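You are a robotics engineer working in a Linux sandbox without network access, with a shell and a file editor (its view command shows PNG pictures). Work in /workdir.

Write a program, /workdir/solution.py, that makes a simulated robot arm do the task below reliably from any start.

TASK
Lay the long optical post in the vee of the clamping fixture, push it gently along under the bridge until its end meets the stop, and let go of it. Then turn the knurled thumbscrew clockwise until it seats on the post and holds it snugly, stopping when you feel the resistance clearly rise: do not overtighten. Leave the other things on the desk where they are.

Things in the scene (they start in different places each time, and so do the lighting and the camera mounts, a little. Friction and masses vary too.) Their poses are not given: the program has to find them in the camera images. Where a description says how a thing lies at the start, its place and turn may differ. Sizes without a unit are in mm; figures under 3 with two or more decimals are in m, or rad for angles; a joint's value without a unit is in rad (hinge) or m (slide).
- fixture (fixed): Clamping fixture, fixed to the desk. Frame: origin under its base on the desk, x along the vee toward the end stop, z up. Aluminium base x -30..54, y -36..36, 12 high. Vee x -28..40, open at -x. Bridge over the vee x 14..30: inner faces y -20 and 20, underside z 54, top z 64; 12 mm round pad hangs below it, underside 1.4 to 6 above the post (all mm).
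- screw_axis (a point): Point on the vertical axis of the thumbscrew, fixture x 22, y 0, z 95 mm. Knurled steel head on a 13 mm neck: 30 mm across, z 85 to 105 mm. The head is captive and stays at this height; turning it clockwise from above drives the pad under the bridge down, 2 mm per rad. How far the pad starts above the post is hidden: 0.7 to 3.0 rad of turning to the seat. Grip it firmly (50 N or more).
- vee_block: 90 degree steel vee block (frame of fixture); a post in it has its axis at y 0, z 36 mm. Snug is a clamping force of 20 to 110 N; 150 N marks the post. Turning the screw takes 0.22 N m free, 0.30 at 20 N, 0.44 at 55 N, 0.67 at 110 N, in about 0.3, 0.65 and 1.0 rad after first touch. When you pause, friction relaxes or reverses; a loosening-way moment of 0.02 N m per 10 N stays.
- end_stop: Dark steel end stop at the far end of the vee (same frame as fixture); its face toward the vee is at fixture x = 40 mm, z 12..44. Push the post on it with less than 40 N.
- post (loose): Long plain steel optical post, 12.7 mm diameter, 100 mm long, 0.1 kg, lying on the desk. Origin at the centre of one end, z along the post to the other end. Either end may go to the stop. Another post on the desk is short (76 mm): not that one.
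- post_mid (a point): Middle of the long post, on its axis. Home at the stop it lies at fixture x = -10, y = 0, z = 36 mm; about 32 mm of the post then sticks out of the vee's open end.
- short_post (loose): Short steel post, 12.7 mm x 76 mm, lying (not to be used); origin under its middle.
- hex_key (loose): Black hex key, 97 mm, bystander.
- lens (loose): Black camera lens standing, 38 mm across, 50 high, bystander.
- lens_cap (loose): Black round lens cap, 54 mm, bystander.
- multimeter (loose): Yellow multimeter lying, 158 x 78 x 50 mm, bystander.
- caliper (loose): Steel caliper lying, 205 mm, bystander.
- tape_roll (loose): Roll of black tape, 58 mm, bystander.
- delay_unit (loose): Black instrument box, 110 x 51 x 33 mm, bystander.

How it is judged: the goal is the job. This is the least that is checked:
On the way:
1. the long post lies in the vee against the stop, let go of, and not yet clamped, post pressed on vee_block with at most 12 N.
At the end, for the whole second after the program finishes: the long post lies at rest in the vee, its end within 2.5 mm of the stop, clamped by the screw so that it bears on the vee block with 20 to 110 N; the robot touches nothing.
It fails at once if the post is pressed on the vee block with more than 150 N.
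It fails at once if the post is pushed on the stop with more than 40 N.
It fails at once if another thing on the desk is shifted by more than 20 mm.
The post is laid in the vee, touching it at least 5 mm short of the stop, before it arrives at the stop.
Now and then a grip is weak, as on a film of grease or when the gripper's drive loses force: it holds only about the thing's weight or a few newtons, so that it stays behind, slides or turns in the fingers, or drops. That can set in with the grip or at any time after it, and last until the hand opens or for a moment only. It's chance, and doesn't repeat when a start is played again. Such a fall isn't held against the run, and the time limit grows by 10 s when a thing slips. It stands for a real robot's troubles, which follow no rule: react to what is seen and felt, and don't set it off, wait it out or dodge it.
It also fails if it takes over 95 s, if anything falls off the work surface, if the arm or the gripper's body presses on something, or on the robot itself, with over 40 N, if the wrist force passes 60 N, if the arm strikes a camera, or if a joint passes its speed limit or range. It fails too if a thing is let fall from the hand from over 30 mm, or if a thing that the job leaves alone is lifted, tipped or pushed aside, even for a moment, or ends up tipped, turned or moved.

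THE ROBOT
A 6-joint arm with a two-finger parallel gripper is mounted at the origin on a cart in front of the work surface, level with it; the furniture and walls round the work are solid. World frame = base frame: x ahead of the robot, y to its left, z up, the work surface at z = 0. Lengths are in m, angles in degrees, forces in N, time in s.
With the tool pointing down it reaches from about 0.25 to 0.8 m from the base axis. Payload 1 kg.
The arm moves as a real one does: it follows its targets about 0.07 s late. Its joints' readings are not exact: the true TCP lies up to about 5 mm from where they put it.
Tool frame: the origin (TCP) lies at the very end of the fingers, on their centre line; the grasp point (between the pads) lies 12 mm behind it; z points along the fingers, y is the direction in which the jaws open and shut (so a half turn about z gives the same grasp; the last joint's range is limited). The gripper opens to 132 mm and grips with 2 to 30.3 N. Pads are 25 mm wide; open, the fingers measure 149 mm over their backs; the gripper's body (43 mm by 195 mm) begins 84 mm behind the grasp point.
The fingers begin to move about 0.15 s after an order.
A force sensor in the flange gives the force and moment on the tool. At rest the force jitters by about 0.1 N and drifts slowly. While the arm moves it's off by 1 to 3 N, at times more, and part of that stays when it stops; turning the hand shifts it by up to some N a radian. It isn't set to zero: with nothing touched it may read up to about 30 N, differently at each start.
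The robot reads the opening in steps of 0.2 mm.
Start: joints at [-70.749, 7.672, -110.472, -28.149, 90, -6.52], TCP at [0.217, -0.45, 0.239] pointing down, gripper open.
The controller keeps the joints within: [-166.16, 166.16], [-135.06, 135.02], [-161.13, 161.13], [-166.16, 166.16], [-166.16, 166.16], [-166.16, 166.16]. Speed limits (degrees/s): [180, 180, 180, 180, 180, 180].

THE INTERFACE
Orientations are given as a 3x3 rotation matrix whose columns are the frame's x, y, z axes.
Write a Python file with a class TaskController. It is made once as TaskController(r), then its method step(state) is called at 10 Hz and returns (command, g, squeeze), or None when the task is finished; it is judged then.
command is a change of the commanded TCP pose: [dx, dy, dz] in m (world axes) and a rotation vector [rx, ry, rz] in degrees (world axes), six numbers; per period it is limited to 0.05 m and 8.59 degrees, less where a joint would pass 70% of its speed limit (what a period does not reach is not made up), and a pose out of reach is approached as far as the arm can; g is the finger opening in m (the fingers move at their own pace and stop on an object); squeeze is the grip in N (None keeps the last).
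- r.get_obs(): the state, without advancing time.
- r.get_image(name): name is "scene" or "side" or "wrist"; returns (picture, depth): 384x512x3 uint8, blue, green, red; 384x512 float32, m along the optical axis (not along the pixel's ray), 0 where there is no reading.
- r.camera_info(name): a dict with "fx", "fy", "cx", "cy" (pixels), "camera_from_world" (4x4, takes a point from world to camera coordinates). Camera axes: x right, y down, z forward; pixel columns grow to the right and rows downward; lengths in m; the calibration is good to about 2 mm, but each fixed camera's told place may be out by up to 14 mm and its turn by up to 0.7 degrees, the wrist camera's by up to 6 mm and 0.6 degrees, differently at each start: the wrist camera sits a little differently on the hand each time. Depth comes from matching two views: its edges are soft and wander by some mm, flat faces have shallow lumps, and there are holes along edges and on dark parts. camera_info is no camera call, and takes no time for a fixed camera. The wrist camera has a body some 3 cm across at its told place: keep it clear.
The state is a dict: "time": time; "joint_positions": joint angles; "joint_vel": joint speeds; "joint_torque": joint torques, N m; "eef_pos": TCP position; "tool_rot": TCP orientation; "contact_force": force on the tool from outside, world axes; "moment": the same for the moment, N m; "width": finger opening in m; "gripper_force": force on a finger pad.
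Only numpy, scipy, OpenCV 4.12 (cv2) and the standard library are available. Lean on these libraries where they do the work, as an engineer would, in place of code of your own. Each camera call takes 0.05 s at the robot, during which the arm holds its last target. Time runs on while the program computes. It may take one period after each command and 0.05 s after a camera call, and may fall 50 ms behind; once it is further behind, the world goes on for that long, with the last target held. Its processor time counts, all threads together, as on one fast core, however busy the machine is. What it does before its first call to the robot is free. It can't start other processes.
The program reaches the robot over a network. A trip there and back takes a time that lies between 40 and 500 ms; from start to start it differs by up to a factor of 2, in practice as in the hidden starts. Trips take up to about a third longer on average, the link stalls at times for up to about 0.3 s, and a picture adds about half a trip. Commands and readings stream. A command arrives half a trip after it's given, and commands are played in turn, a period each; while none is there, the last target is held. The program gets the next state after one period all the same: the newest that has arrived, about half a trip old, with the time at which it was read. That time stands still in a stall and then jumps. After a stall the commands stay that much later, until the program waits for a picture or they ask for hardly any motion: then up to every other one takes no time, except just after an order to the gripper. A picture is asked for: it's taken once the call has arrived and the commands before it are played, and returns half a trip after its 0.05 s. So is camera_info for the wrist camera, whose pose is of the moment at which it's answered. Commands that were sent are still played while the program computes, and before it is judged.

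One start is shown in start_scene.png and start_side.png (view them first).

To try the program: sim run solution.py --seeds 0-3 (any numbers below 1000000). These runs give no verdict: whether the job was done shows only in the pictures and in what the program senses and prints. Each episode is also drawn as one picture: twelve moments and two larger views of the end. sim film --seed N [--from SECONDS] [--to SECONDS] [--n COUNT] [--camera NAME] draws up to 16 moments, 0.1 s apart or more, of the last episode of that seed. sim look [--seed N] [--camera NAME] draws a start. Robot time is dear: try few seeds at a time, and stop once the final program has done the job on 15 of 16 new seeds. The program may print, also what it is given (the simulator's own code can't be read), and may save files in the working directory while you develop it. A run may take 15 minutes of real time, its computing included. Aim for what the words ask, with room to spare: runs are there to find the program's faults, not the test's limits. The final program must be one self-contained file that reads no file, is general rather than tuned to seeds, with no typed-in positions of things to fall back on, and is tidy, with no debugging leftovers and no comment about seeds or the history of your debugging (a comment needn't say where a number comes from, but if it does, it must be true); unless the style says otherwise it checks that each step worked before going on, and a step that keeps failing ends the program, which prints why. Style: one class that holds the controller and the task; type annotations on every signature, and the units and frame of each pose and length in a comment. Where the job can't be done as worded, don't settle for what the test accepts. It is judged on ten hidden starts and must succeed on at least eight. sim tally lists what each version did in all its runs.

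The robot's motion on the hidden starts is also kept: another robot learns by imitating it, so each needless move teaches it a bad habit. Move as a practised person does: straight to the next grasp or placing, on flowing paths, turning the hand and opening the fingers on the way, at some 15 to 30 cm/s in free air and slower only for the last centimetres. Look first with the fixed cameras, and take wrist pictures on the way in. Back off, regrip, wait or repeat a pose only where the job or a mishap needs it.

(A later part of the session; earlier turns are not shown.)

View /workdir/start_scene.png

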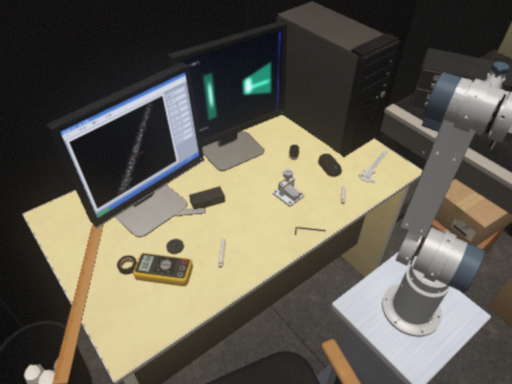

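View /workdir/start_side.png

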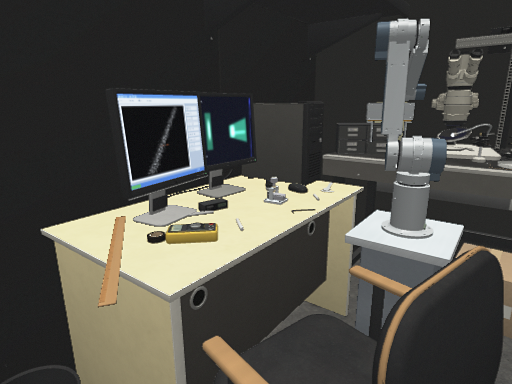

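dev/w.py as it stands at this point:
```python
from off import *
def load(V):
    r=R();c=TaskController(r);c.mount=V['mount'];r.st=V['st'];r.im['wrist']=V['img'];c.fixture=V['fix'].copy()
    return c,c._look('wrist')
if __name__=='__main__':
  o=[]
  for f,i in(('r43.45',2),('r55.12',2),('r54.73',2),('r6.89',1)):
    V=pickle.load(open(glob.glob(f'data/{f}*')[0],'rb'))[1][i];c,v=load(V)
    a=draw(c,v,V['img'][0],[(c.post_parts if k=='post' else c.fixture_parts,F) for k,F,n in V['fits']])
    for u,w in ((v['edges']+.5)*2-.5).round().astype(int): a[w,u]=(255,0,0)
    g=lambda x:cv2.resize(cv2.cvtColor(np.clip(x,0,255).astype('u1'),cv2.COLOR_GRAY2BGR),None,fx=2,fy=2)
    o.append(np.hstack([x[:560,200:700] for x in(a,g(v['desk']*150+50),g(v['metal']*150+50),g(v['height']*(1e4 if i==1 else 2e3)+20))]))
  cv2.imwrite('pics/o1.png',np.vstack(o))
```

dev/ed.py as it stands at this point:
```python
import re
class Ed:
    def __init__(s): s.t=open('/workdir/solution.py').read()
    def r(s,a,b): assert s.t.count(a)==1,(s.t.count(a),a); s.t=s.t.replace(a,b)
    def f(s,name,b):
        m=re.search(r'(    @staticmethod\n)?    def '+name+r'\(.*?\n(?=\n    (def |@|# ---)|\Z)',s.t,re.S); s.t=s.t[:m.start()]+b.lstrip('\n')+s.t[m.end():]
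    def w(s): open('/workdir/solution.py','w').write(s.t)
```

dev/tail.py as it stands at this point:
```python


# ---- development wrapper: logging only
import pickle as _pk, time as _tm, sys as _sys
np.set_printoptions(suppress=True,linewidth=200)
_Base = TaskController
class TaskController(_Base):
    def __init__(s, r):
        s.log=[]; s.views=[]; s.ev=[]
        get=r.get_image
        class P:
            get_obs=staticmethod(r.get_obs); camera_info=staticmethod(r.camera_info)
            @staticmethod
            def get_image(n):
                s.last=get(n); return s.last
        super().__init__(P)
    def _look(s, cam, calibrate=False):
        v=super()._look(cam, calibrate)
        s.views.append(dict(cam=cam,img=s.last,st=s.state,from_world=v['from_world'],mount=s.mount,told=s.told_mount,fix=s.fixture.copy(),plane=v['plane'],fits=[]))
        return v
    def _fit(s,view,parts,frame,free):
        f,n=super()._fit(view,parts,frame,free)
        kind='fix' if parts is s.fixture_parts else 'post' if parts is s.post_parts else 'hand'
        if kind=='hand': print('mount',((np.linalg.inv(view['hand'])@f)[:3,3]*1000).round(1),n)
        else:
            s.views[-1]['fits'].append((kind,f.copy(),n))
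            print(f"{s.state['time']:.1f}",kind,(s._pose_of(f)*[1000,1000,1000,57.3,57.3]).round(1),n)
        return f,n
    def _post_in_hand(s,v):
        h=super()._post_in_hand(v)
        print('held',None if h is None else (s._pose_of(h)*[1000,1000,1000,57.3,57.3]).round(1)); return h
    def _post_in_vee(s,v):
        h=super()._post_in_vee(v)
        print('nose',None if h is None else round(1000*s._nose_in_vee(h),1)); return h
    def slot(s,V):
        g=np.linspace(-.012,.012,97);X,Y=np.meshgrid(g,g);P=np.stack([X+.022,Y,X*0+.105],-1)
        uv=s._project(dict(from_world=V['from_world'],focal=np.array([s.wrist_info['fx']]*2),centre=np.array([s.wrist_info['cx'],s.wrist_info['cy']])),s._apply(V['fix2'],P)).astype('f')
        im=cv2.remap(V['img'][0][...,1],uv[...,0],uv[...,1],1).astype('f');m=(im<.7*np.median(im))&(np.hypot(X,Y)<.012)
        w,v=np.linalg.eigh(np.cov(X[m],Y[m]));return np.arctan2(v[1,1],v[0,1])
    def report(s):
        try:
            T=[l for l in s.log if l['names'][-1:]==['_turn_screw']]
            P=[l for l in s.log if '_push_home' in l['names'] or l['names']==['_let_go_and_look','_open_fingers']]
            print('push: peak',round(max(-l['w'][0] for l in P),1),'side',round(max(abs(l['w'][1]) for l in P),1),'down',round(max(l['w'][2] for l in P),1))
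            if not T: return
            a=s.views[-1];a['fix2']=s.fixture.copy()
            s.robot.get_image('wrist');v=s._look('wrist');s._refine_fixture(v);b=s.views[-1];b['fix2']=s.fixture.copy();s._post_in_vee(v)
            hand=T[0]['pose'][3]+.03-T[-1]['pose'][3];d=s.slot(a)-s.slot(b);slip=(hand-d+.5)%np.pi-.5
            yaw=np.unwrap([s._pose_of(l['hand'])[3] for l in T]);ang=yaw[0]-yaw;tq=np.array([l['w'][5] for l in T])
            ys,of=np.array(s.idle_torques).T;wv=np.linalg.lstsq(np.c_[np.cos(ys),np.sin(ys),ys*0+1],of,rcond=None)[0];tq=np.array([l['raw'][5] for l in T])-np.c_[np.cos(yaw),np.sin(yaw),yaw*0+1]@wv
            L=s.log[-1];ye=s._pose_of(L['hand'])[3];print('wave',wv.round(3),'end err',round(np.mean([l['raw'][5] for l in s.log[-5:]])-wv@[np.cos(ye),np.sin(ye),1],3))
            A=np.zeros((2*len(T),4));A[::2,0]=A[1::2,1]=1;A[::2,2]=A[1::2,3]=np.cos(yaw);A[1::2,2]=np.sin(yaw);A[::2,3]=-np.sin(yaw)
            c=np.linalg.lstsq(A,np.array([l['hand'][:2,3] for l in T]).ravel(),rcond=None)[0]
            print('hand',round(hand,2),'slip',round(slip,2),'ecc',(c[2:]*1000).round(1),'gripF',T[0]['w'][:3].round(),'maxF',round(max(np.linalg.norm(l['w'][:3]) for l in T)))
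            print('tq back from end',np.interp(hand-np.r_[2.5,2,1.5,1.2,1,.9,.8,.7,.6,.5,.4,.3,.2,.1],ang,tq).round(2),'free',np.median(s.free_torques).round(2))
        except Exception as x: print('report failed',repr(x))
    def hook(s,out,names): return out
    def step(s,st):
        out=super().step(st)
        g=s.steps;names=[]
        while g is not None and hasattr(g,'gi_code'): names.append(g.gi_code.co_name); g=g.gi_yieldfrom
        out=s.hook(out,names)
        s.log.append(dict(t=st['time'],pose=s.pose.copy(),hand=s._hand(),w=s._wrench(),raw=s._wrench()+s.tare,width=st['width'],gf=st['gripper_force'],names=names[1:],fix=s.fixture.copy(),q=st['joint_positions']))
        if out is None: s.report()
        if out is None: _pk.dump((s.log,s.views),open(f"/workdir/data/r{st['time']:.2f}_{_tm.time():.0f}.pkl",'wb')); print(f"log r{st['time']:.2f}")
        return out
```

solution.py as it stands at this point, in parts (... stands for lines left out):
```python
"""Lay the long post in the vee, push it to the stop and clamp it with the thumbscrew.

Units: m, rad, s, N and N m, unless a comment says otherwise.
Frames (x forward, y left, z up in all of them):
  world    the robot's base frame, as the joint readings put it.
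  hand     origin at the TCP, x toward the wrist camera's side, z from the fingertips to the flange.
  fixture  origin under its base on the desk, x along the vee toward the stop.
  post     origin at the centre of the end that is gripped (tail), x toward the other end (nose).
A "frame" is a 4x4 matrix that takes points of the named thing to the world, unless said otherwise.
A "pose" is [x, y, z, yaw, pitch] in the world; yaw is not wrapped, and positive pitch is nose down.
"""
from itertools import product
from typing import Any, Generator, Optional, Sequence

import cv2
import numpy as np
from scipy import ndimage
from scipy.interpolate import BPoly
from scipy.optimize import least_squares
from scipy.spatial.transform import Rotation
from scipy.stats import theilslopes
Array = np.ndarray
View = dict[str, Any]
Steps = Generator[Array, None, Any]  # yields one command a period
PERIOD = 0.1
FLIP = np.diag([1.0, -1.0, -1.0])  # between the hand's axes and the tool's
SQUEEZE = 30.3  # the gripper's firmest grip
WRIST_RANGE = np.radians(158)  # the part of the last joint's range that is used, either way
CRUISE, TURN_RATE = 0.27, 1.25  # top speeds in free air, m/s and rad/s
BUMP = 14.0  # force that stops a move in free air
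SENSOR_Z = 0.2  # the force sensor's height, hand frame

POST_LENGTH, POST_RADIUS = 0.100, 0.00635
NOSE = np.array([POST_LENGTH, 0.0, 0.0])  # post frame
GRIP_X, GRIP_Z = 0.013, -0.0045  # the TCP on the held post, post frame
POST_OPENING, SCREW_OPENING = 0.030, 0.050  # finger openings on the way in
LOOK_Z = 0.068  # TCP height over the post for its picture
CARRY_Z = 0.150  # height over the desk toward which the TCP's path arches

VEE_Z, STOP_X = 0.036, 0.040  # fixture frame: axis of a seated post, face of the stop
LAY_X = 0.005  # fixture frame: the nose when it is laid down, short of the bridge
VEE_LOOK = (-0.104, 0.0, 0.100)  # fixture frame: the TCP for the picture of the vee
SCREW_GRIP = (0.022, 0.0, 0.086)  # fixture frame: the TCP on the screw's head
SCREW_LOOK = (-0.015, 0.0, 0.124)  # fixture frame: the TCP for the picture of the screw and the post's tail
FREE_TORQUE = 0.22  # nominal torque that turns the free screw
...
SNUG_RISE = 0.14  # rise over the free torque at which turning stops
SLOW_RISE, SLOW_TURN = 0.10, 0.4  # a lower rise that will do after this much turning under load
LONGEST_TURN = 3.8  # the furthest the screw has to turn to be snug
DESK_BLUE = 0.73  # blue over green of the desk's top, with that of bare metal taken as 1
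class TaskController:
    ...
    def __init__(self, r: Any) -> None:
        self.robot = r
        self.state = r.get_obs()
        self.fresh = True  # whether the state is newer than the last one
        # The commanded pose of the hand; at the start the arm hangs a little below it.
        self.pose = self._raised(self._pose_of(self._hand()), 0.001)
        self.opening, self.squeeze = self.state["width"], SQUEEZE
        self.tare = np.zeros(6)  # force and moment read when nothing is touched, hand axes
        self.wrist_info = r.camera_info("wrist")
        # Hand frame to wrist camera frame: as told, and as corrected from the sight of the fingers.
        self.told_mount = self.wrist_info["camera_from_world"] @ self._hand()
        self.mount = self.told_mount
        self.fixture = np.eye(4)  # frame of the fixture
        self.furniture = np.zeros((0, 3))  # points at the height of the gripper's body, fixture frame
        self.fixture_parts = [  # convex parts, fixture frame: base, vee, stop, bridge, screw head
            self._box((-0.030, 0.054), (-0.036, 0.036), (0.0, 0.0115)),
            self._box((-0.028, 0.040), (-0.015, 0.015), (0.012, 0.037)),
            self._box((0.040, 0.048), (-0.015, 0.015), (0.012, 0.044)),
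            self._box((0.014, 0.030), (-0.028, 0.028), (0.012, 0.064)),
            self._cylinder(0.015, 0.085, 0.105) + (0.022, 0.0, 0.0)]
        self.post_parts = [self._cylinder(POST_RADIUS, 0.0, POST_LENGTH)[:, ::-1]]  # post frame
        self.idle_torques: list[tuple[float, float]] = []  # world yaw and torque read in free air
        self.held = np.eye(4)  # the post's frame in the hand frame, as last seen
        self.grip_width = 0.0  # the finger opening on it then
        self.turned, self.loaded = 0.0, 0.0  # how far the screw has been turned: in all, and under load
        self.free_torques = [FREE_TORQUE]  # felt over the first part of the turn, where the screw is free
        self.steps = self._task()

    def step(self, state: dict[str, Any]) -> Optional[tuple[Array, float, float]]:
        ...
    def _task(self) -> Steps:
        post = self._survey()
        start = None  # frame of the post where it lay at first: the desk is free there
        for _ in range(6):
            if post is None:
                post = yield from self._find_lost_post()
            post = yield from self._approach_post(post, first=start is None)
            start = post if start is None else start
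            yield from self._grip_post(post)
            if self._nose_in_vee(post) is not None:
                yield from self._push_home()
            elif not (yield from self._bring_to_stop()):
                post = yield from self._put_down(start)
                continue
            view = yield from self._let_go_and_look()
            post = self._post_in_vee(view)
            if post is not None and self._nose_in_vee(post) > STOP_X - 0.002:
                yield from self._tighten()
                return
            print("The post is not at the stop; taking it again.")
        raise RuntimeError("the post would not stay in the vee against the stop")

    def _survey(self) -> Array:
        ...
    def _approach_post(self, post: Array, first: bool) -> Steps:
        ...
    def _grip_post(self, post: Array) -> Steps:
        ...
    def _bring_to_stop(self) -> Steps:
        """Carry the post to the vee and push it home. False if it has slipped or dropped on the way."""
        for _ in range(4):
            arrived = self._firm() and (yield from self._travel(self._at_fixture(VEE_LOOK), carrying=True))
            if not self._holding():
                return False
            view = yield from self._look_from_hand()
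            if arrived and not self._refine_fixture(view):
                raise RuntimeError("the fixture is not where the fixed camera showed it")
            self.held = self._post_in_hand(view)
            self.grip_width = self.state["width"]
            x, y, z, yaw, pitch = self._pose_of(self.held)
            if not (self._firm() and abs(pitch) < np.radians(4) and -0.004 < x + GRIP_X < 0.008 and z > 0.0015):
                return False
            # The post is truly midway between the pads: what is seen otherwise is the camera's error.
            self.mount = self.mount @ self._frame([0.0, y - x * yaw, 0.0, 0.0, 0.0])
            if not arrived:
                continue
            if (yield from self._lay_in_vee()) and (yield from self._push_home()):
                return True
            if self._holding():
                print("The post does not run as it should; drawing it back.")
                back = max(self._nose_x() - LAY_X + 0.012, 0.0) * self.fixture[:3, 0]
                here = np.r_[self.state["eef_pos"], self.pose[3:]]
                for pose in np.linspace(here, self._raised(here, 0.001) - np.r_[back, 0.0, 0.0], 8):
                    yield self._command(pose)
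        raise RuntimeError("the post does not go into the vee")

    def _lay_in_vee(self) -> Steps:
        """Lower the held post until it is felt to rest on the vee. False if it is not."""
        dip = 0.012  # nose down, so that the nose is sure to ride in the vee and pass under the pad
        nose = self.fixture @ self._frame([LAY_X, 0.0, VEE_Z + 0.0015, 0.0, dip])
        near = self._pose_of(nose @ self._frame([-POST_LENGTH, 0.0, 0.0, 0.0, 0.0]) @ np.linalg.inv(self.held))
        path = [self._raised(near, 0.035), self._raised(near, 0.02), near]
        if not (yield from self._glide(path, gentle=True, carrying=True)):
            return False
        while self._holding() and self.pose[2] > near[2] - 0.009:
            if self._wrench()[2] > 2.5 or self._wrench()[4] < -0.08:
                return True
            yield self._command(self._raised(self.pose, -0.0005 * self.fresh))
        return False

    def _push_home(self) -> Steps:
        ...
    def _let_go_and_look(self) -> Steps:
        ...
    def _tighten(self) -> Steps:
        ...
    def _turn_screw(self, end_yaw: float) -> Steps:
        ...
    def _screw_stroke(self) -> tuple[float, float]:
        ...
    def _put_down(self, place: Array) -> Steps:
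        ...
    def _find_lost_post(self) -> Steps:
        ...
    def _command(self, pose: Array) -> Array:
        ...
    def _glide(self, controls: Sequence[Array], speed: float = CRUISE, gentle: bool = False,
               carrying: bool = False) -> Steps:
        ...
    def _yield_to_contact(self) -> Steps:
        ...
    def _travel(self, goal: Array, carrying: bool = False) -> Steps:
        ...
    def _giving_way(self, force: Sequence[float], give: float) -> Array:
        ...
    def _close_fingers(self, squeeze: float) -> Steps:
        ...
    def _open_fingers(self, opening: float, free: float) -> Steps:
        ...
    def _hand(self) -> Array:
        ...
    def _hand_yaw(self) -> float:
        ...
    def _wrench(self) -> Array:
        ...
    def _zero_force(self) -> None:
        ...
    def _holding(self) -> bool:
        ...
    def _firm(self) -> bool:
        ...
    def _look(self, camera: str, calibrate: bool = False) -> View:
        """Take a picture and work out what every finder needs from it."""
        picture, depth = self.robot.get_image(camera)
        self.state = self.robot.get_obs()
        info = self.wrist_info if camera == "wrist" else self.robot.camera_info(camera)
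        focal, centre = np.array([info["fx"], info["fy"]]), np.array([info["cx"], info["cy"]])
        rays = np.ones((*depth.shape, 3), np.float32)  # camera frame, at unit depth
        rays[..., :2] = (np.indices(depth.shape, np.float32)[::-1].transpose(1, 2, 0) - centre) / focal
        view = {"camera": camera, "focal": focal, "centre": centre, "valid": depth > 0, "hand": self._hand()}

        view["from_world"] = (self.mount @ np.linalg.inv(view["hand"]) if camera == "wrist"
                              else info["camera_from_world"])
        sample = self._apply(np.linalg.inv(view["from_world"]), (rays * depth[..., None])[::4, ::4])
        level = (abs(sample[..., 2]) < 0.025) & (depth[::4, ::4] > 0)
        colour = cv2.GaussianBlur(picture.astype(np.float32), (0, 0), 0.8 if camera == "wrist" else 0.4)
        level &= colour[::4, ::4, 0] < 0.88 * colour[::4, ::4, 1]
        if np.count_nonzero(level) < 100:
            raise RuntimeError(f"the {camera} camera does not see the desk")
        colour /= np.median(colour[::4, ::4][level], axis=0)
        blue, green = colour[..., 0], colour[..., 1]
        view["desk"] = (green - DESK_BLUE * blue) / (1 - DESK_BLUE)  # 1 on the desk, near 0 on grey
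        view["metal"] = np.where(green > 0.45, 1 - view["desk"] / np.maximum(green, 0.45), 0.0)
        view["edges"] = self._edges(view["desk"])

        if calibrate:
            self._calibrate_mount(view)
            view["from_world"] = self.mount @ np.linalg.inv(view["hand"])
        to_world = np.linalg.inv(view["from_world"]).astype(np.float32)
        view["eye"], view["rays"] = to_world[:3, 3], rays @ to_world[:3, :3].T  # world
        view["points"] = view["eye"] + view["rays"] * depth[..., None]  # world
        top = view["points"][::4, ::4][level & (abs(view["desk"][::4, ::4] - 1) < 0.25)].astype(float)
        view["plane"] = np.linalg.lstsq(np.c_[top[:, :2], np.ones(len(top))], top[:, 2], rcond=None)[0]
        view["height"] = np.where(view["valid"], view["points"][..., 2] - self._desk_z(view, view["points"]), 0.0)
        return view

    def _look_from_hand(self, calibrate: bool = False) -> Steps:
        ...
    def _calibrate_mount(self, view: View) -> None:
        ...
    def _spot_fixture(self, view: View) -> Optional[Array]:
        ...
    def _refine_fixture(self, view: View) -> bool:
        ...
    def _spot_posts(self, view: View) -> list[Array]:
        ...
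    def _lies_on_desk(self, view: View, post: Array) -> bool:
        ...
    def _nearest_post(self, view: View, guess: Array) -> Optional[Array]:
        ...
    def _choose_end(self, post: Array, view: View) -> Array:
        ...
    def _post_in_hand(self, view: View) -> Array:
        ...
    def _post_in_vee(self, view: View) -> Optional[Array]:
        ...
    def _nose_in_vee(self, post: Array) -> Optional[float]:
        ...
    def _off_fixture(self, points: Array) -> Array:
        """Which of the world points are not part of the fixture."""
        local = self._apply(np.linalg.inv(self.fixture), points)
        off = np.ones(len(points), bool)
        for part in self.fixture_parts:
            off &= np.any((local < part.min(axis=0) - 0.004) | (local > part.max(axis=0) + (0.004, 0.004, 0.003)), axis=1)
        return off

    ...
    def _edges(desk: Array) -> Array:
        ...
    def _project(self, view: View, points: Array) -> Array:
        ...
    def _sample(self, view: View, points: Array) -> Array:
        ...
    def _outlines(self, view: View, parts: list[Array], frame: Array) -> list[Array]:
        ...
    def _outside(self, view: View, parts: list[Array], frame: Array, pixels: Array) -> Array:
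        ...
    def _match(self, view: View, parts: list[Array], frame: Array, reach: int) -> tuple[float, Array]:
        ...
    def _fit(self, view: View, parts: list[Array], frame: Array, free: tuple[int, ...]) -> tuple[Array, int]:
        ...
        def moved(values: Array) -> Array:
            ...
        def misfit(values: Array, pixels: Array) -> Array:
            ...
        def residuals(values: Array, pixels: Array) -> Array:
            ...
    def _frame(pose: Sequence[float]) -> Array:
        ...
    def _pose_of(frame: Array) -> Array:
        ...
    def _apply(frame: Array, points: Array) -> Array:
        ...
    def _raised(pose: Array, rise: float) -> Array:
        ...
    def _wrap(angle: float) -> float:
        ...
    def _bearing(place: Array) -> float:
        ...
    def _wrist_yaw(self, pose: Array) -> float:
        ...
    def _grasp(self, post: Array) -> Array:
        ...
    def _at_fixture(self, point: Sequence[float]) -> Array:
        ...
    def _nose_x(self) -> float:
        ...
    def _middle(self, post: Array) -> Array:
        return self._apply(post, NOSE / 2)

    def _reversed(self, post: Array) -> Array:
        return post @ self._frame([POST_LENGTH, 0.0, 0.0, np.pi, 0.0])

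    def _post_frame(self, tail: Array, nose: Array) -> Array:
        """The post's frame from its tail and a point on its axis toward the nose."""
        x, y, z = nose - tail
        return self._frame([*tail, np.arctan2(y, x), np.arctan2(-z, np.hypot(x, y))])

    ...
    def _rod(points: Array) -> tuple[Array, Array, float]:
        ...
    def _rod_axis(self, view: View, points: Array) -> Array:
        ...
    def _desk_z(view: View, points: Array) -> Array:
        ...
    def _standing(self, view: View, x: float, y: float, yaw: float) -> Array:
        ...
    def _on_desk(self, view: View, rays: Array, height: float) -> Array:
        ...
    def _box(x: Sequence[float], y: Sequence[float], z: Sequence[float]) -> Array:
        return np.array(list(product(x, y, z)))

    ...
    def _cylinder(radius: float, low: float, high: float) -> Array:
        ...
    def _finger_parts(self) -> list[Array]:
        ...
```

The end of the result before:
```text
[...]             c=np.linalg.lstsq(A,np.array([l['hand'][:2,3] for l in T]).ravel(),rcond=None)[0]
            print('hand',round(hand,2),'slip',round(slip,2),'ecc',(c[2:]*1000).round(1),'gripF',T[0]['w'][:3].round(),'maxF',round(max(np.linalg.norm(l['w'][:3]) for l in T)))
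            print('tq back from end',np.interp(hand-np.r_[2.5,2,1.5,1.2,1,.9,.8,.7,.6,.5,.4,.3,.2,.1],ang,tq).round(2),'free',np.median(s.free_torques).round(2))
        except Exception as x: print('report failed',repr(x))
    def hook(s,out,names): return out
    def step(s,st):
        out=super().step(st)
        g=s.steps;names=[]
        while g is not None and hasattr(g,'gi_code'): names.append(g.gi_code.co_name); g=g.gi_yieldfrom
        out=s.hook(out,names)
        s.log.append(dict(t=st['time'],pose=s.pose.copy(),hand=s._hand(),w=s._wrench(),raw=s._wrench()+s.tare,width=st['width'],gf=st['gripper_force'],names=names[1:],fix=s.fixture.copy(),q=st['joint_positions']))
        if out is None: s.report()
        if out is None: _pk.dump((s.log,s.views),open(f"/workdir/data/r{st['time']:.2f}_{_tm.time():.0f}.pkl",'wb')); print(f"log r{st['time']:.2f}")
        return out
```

```bash
cd /workdir && cat > dev/w9.py <<'E'
from w import *
o=[]
for n in ('r25.41','r25.28','r23.54'):
    log,Vs=pickle.load(open(glob.glob(f'data/{n}*')[0],'rb'))
    V=[V for V in Vs[:-1] if V['cam']=='wrist' and V['st']['width']>.045][0]
    c,v=load(V);c._refine_fixture(v)
    print(n,np.degrees(c._pose_of(v['hand'])[3]-c._pose_of(c.fixture)[3]))
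    g=lambda x:cv2.cvtColor(np.clip(x,0,255).astype('u1'),cv2.COLOR_GRAY2BGR)
    o.append(np.hstack([V['img'][0],g(v['metal']*150+50),g(v['height']*2e3+20)]))
cv2.imwrite('pics/o1.png',np.vstack(o))
E
python3 dev/w9.py
```

View /workdir/pics/o1.png

```text
r25.41 67.25337221208058
r25.28 79.2521260736511
r23.54 95.30046810917162
```

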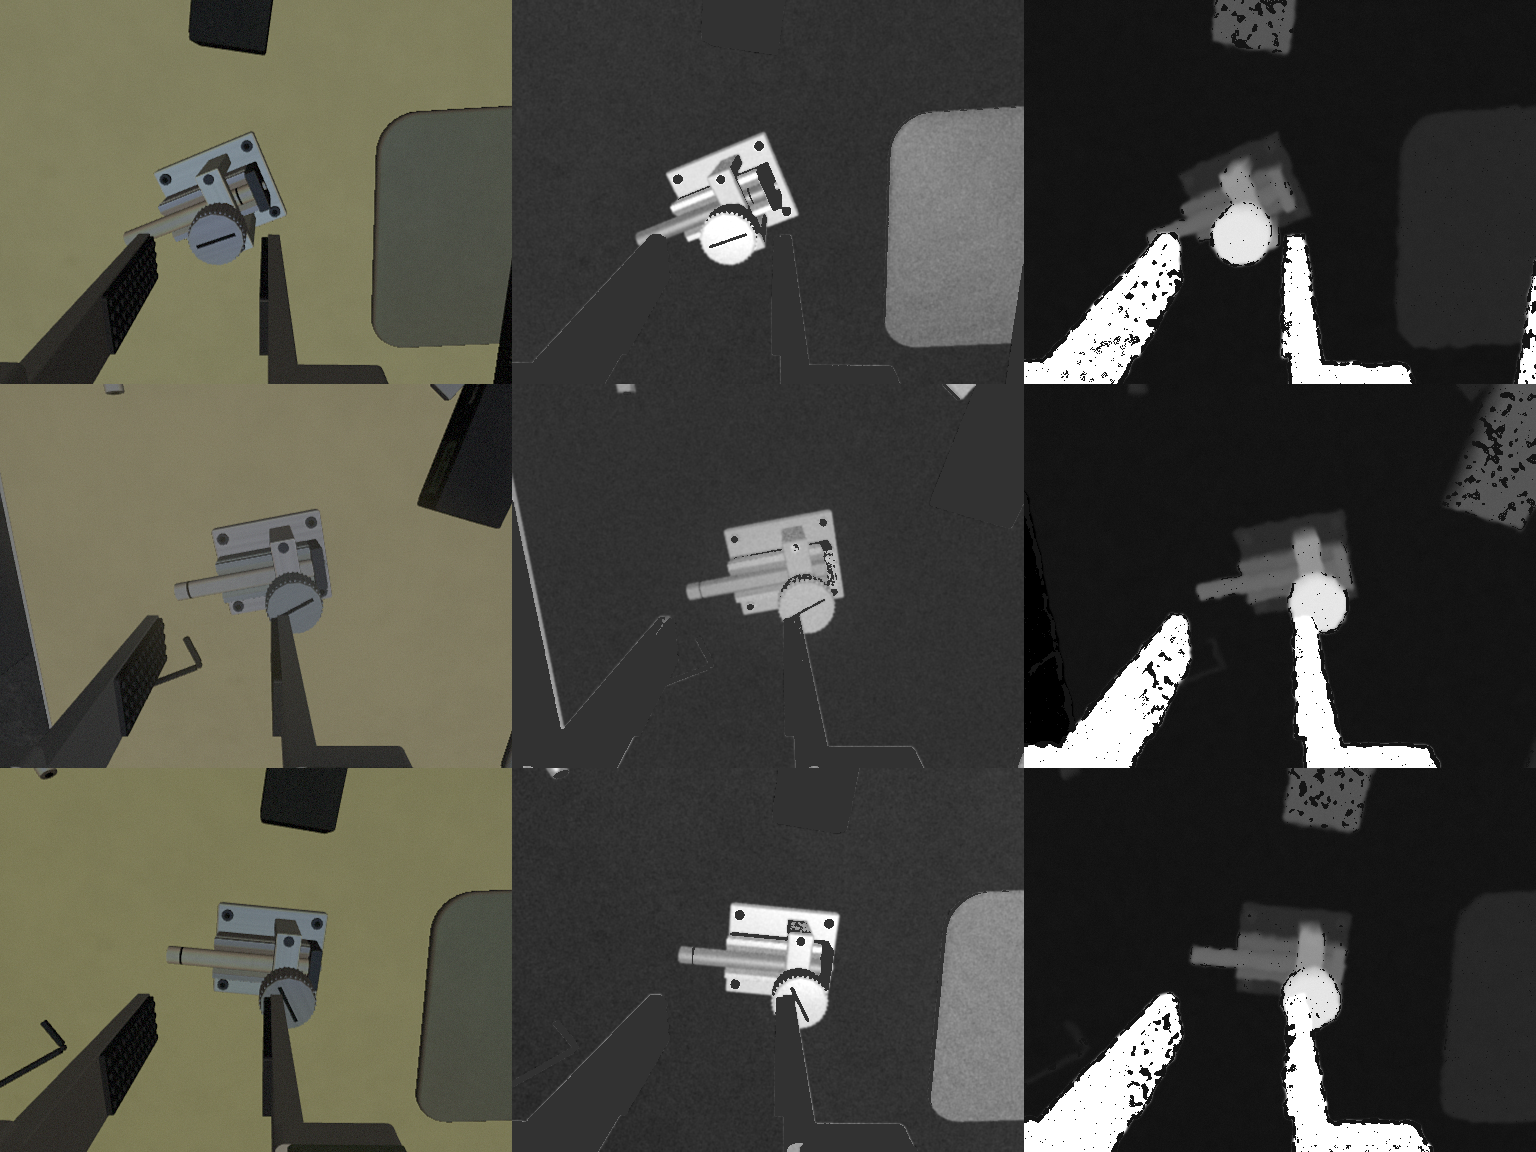

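```bash
cd /workdir && cat > dev/p11.py <<'E'
from ed import Ed
e=Ed()
e.r('''Frames (x forward, y left, z up in all of them):
  world    the robot's base frame, as the joint readings put it.''','''Frames (all right-handed):
  world    the robot's base frame, as the joint readings put it: x ahead, y left, z up.''')
e.r('''A "pose" is [x, y, z, yaw, pitch] in the world; yaw is not wrapped, and positive pitch is nose down.
''','''A "pose" is [x, y, z, yaw, pitch] in the world; yaw is not wrapped, and positive pitch is nose down.
A "view" is a picture with what is worked out from it; its points, rays and heights are in the world.
''')
e.r('''LOOK_Z = 0.068  # TCP height over the post for its picture
CARRY_Z = 0.150  # height over the desk toward which the TCP's path arches''','''LOOK_Z = 0.068  # world z of the TCP over the post's axis, for its picture
CARRY_Z = 0.150  # world z over the desk toward which the TCP's path arches''')
e.r('''            off &= np.any((local < part.min(axis=0) - 0.004) | (local > part.max(axis=0) + (0.004, 0.004, 0.003)), axis=1)
''','''            low, high = part.min(axis=0) - 0.004, part.max(axis=0) + (0.004, 0.004, 0.003)
            off &= np.any((local < low) | (local > high), axis=1)
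''')
e.r('''            if post is not None and self._nose_in_vee(post) > STOP_X - 0.002:
                yield from self._tighten()
''','''            gap = np.inf if post is None else STOP_X - self._nose_in_vee(post)
            if gap < 0.002:
                print(f"The post is seen in the vee, its end within {1000 * abs(gap):.1f} mm of the stop.")
                yield from self._tighten()
''')
e.r('''        post = self._survey()
''','''        """Bring the post to the stop, taking it again after a mishap, then clamp it."""
        post = self._survey()
''')
e.r('''        back = max(self._nose_x() - LAY_X + 0.012, 0.0) * self.fixture[:3, 0]
''','''        back = max(self._nose_x() - LAY_X + 0.012, 0.0) * self.fixture[:3, 0]  # world
''')
e.r('''        dip = 0.012  # nose down,''','''        dip = 0.012  # rad nose down,''')
e.r('''        to_world = np.linalg.inv(view["from_world"]).astype(np.float32)
''','''        to_world = np.linalg.inv(view["from_world"]).astype(np.float32)
''')
e.r('''        view["plane"] = np.linalg.lstsq(''','''        # The desk's top as world z = plane . (x, y, 1), and each pixel's height over it.
        view["plane"] = np.linalg.lstsq(''')
e.r('''        view["desk"] = (green''','''        view["desk"] = (green''')
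e.r('''        level = (abs(sample[..., 2]) < 0.025)''','''        # The colours are taken relative to the desk's own, whatever the lighting.
        level = (abs(sample[..., 2]) < 0.025)''')
e.r('''        return np.array(list(product(x, y, z)))''','''        """The corners of a box with these limits."""
        return np.array(list(product(x, y, z)))''')
e.r('''        return self._apply(post, NOSE / 2)''','''        """The post's middle, world."""
        return self._apply(post, NOSE / 2)''')
e.r('''        return post @ self._frame([POST_LENGTH, 0.0, 0.0, np.pi, 0.0])''','''        """The post's frame with nose and tail swapped."""
        return post @ self._frame([POST_LENGTH, 0.0, 0.0, np.pi, 0.0])''')
e.r('''        """The post's frame from its tail and a point on its axis toward the nose."""''','''        """The post's frame from its tail and a point on its axis toward the nose, both in the world."""''')
e.w()
E
python3 dev/p11.py && awk 'length>120{print FILENAME": "FNR}' solution.py; python3 -m pyflakes solution.py 2>&1 | head; python3 - <<'E'
import ast,re
s=open('/workdir/solution.py').read();t=ast.parse(s)
for n in ast.walk(t):
    if isinstance(n,ast.FunctionDef):
        if n.returns is None or any(a.annotation is None for a in n.args.args if a.arg!='self'): print('annot',n.name)
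        if len(re.findall(r'\b'+n.name+r'\b',s))<2: print('unused',n.name)
for n in t.body:
    if isinstance(n,ast.Assign):
        for x in ast.walk(n.targets[0]):
            if isinstance(x,ast.Name) and len(re.findall(r'\b'+x.id+r'\b',s))<2: print('unused',x.id)
E
grep -n told_mount solution.py
```

```text
unused __init__
unused step
71:        self.told_mount = self.wrist_info["camera_from_world"] @ self._hand()
72:        self.mount = self.told_mount
```

```bash
cd /workdir && cat > dev/p12.py <<'E'
from ed import Ed
e=Ed()
e.r('''        # Hand frame to wrist camera frame: as told, and as corrected from the sight of the fingers.
        self.told_mount = self.wrist_info["camera_from_world"] @ self._hand()
        self.mount = self.told_mount
''','''        # Hand frame to wrist camera frame: as told at first, then corrected from the sight of the fingers.
        self.mount = self.wrist_info["camera_from_world"] @ self._hand()
''')
e.w()
E
python3 dev/p12.py; sed -i 's/told=s.told_mount,//' dev/tail.py; md5sum solution.py; sim run solution.py --seeds 100-103
```

```text
056182007c4655a9cab319ab73c0cb41  solution.py
seed 100: ran (22.62 s, 0.36 s of it while the program computed)
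  peaks (forces smoothed over 0.04 s; joint_speed as a share of its limit): {'wrist_N': 19.46, 'joint_speed': 0.39}
  printed:
    The post is seen in the vee, its end within 0.5 mm of the stop.
    Snug: the torque is 0.10 N m over free turning, after 2.0 rad.
seed 101: ran (24.72 s, 0.37 s of it while the program computed)
  peaks (forces smoothed over 0.04 s; joint_speed as a share of its limit): {'wrist_N': 18.94, 'joint_speed': 0.41}
  printed:
    The post is seen in the vee, its end within 0.1 mm of the stop.
    Snug: the torque is 0.12 N m over free turning, after 2.7 rad.
seed 102: ran (25.52 s, 0.4 s of it while the program computed)
  peaks (forces smoothed over 0.04 s; joint_speed as a share of its limit): {'wrist_N': 29.48, 'joint_speed': 0.38}
  printed:
    The post is seen in the vee, its end within 0.6 mm of the stop.
    Snug: the torque is 0.11 N m over free turning, after 3.4 rad.
seed 103: ran (28.94 s, 0.38 s of it while the program computed)
  peaks (forces smoothed over 0.04 s; joint_speed as a share of its limit): {'wrist_N': 25.67, 'joint_speed': 0.39}
  printed:
    The post has left the fingers; looking for it.
    The post is seen in the vee, its end within 0.5 mm of the stop.
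    Snug: the torque is 0.11 N m over free turning, after 3.7 rad.
seed 100 drawn, picture: /workdir/pics/film_72_100.png
seed 101 drawn, picture: /workdir/pics/film_72_101.png
seed 102 drawn, picture: /workdir/pics/film_72_102.png
seed 103 drawn, picture: /workdir/pics/film_72_103.png
4 run
```

View /workdir/pics/film_72_103.png

```bash
cd /workdir && sim tally | tail -3
```

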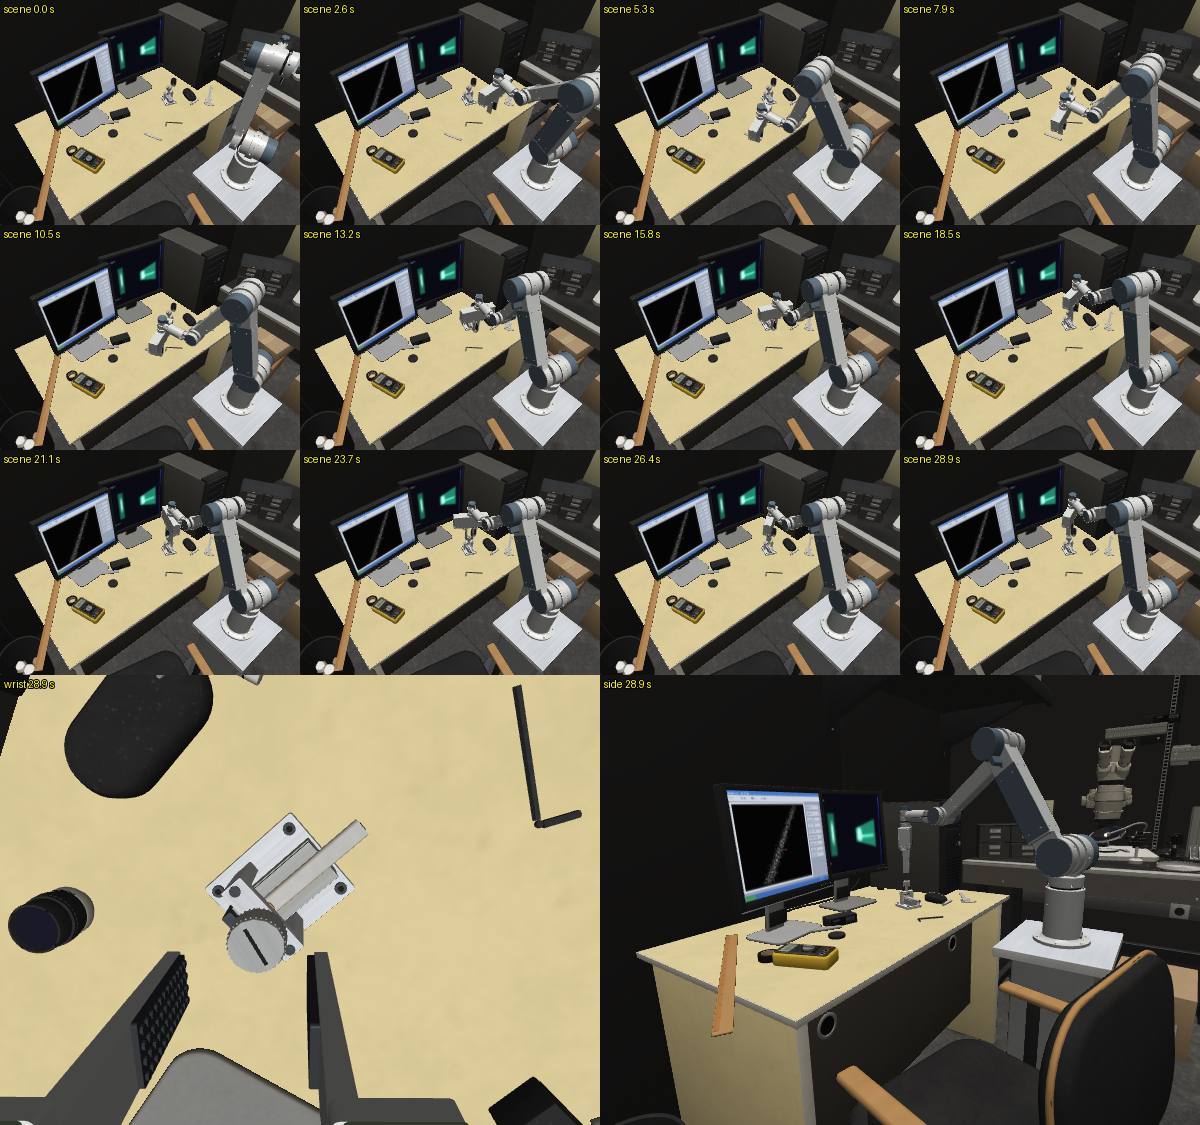

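```text
version 24, dev/run_19.py: 1 runs, on seeds 19; peak wrist force 30 N, highest fall 8 mm, largest shift of a thing to be left alone 0 mm
version 25, dev/run_20.py: 1 runs, on seeds 20; peak wrist force 17 N, highest fall 11 mm, largest shift of a thing to be left alone 0 mm
version 26, solution.py as it stands: 4 runs, on seeds 100-103; peak wrist force 30 N, highest fall 0 mm, largest shift of a thing to be left alone 0 mm
```

```bash
cd /workdir && sim run solution.py --seeds 104-109 | grep -v drawn
```

```text
seed 104: ran (23.12 s, 0.39 s of it while the program computed)
  peaks (forces smoothed over 0.04 s; joint_speed as a share of its limit): {'wrist_N': 19.43, 'joint_speed': 0.39}
  printed:
    The post is seen in the vee, its end within 0.0 mm of the stop.
    Snug: the torque is 0.12 N m over free turning, after 2.8 rad.
seed 105: ran (23.69 s, 0.41 s of it while the program computed)
  peaks (forces smoothed over 0.04 s; joint_speed as a share of its limit): {'wrist_N': 15.89, 'joint_speed': 0.38}
  printed:
    The post is seen in the vee, its end within 0.2 mm of the stop.
    Snug: the torque is 0.10 N m over free turning, after 2.0 rad.
seed 106: ran (24.32 s, 0.47 s of it while the program computed)
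  peaks (forces smoothed over 0.04 s; joint_speed as a share of its limit): {'wrist_N': 34.3, 'joint_speed': 0.38}
  printed:
    The post is seen in the vee, its end within 0.8 mm of the stop.
    Snug: the torque is 0.11 N m over free turning, after 3.3 rad.
seed 107: ran (22.12 s, 0.33 s of it while the program computed)
  peaks (forces smoothed over 0.04 s; joint_speed as a share of its limit): {'wrist_N': 23.87, 'joint_speed': 0.37}
  printed:
    The post is seen in the vee, its end within 0.2 mm of the stop.
    Snug: the torque is 0.10 N m over free turning, after 1.5 rad.
seed 108: ran (23.27 s, 0.39 s of it while the program computed)
  peaks (forces smoothed over 0.04 s; joint_speed as a share of its limit): {'wrist_N': 17.79, 'joint_speed': 0.39}
  printed:
    The post is seen in the vee, its end within 0.1 mm of the stop.
    Snug: the torque is 0.11 N m over free turning, after 2.2 rad.
seed 109: ran (20.74 s, 0.33 s of it while the program computed)
  peaks (forces smoothed over 0.04 s; joint_speed as a share of its limit): {'wrist_N': 20.34, 'joint_speed': 0.38}
  printed:
    The post is seen in the vee, its end within 0.1 mm of the stop.
    Snug: the torque is 0.11 N m over free turning, after 1.7 rad.
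6 run
```

```bash
cd /workdir && sim run solution.py --seeds 110-115 | grep -v drawn; sim tally | tail -1; ls pics | grep -E '_1[01][0-9].png'
```

```text
seed 110: ran (23.8 s, 0.38 s of it while the program computed)
  peaks (forces smoothed over 0.04 s; joint_speed as a share of its limit): {'wrist_N': 30.64, 'joint_speed': 0.38}
  printed:
    The post is seen in the vee, its end within 0.3 mm of the stop.
    Snug: the torque is 0.10 N m over free turning, after 1.4 rad.
seed 111: ran (23.66 s, 0.39 s of it while the program computed)
  peaks (forces smoothed over 0.04 s; joint_speed as a share of its limit): {'wrist_N': 33.87, 'joint_speed': 0.37}
  printed:
    The post is seen in the vee, its end within 0.4 mm of the stop.
    Snug: the torque is 0.11 N m over free turning, after 3.4 rad.
seed 112: ran (23.56 s, 0.41 s of it while the program computed)
  peaks (forces smoothed over 0.04 s; joint_speed as a share of its limit): {'wrist_N': 12.09, 'joint_speed': 0.38}
  printed:
    The post is seen in the vee, its end within 0.3 mm of the stop.
    Snug: the torque is 0.12 N m over free turning, after 1.8 rad.
seed 113: ran (25.8 s, 0.36 s of it while the program computed)
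  peaks (forces smoothed over 0.04 s; joint_speed as a share of its limit): {'wrist_N': 28.59, 'joint_speed': 0.53}
  printed:
    The post is seen in the vee, its end within 0.5 mm of the stop.
    Snug: the torque is 0.10 N m over free turning, after 3.5 rad.
seed 114: ran (28.0 s, 0.39 s of it while the program computed)
  peaks (forces smoothed over 0.04 s; joint_speed as a share of its limit): {'wrist_N': 16.81, 'joint_speed': 0.38}
  printed:
    The post has slipped in the fingers; putting it down.
    The post is seen in the vee, its end within 0.1 mm of the stop.
    Snug: the torque is 0.10 N m over free turning, after 2.2 rad.
seed 115: ran (23.04 s, 0.35 s of it while the program computed)
  peaks (forces smoothed over 0.04 s; joint_speed as a share of its limit): {'wrist_N': 18.55, 'joint_speed': 0.37}
  printed:
    The post is seen in the vee, its end within 0.1 mm of the stop.
    Snug: the torque is 0.11 N m over free turning, after 1.9 rad.
6 run
version 26, solution.py as it stands: 16 runs, on seeds 100-115; peak wrist force 34 N, highest fall 1 mm, largest shift of a thing to be left alone 0 mm
film_72_100.png
film_72_101.png
film_72_102.png
film_72_103.png
film_78_104.png
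film_78_105.png
film_78_106.png
film_78_107.png
film_78_108.png
film_78_109.png
film_84_110.png
film_84_111.png
film_84_112.png
film_84_113.png
film_84_114.png
film_84_115.png
```

```bash
cd /workdir && python3 - <<'E'
import cv2,glob,numpy as np
fs=sorted(glob.glob('pics/film_*_1[01][0-9].png'),key=lambda f:f[-7:])
t=[]
for f in fs:
    a=cv2.imread(f)[675+80:675+380,100:500].copy();cv2.putText(a,f[-7:-4],(5,22),0,.7,(0,0,255),2);t.append(a)
cv2.imwrite('pics/o1.png',np.vstack([np.hstack(t[i:i+4]) for i in range(0,16,4)]))
E
md5sum solution.py
```

View /workdir/pics/o1.png

View /workdir/pics/film_84_114.png

```text
056182007c4655a9cab319ab73c0cb41  solution.py
```

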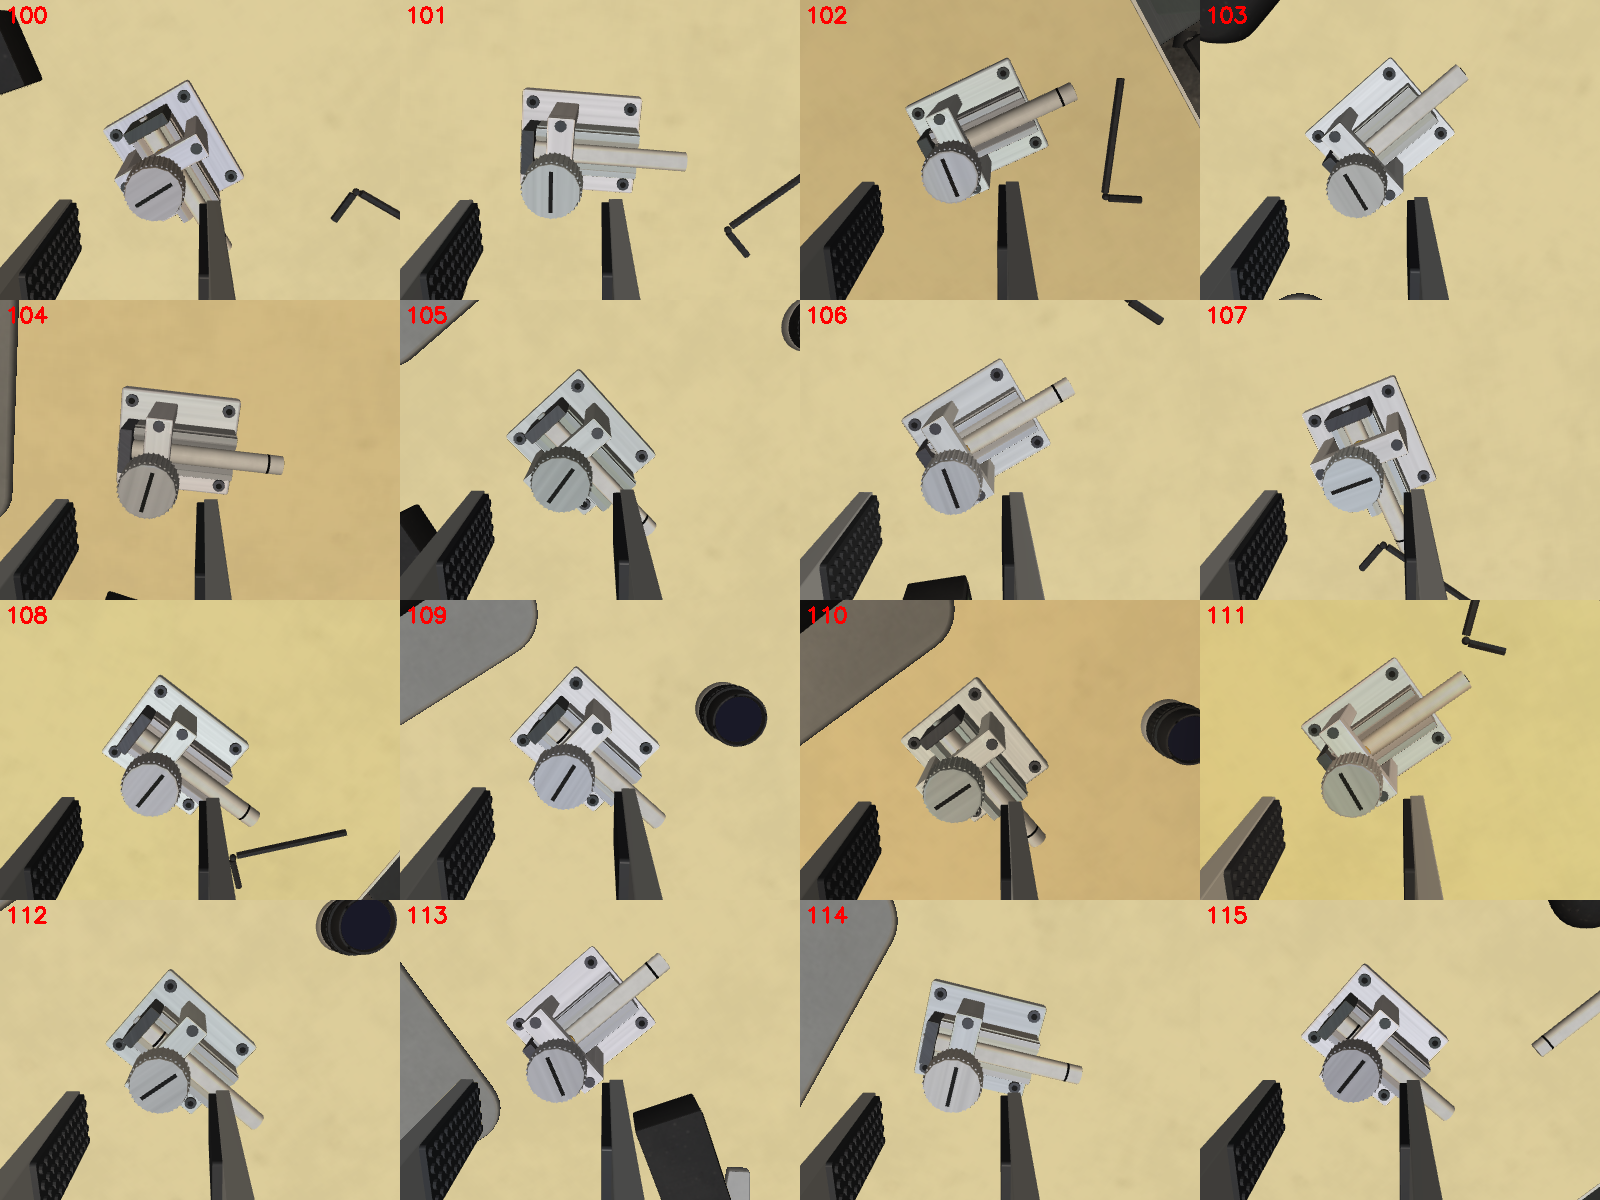

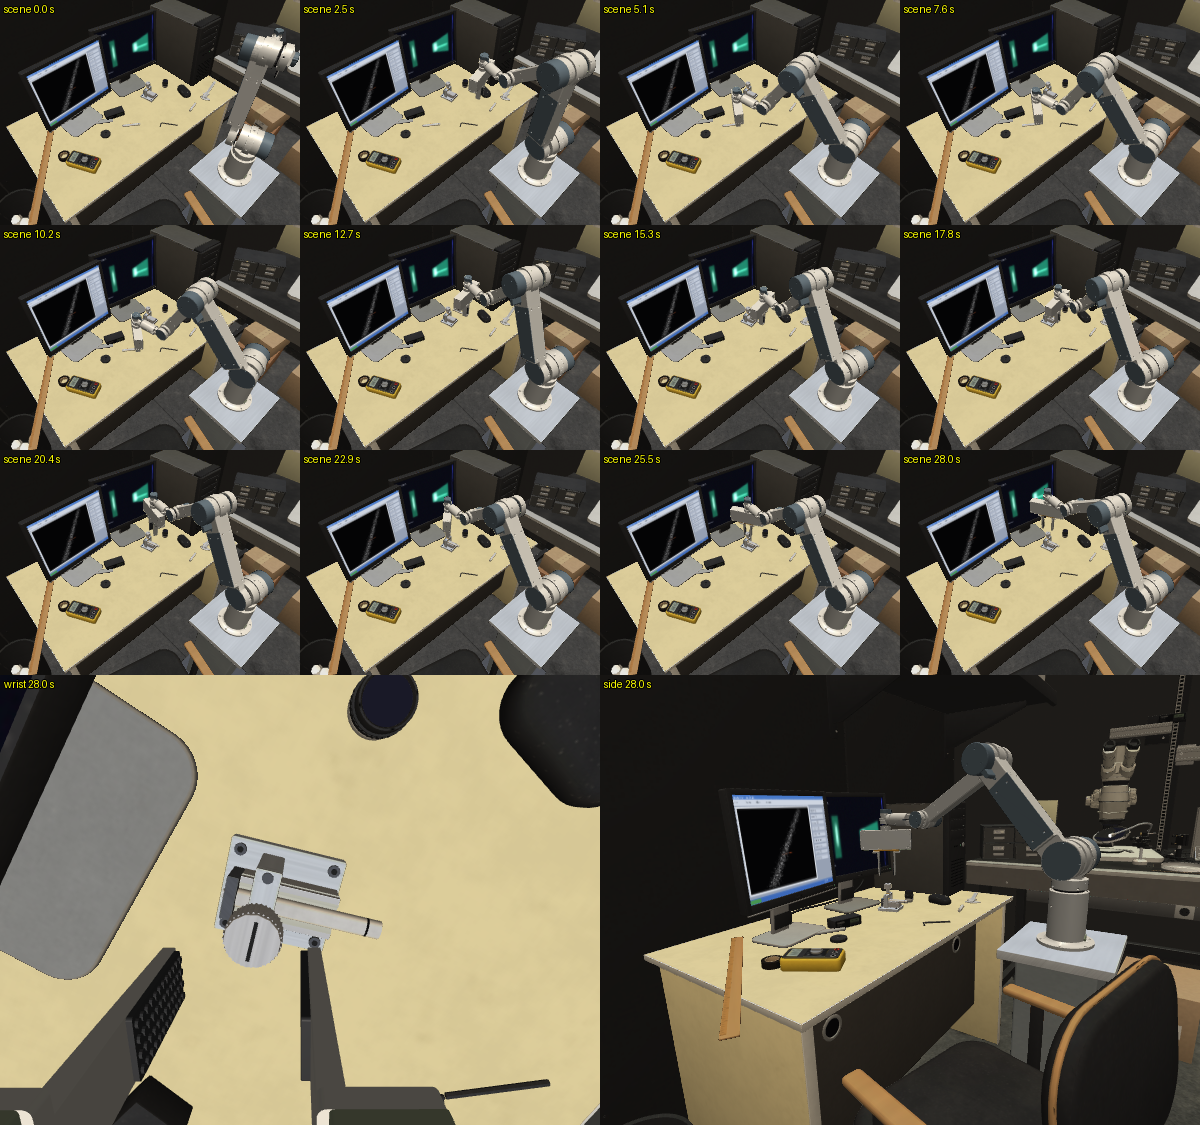

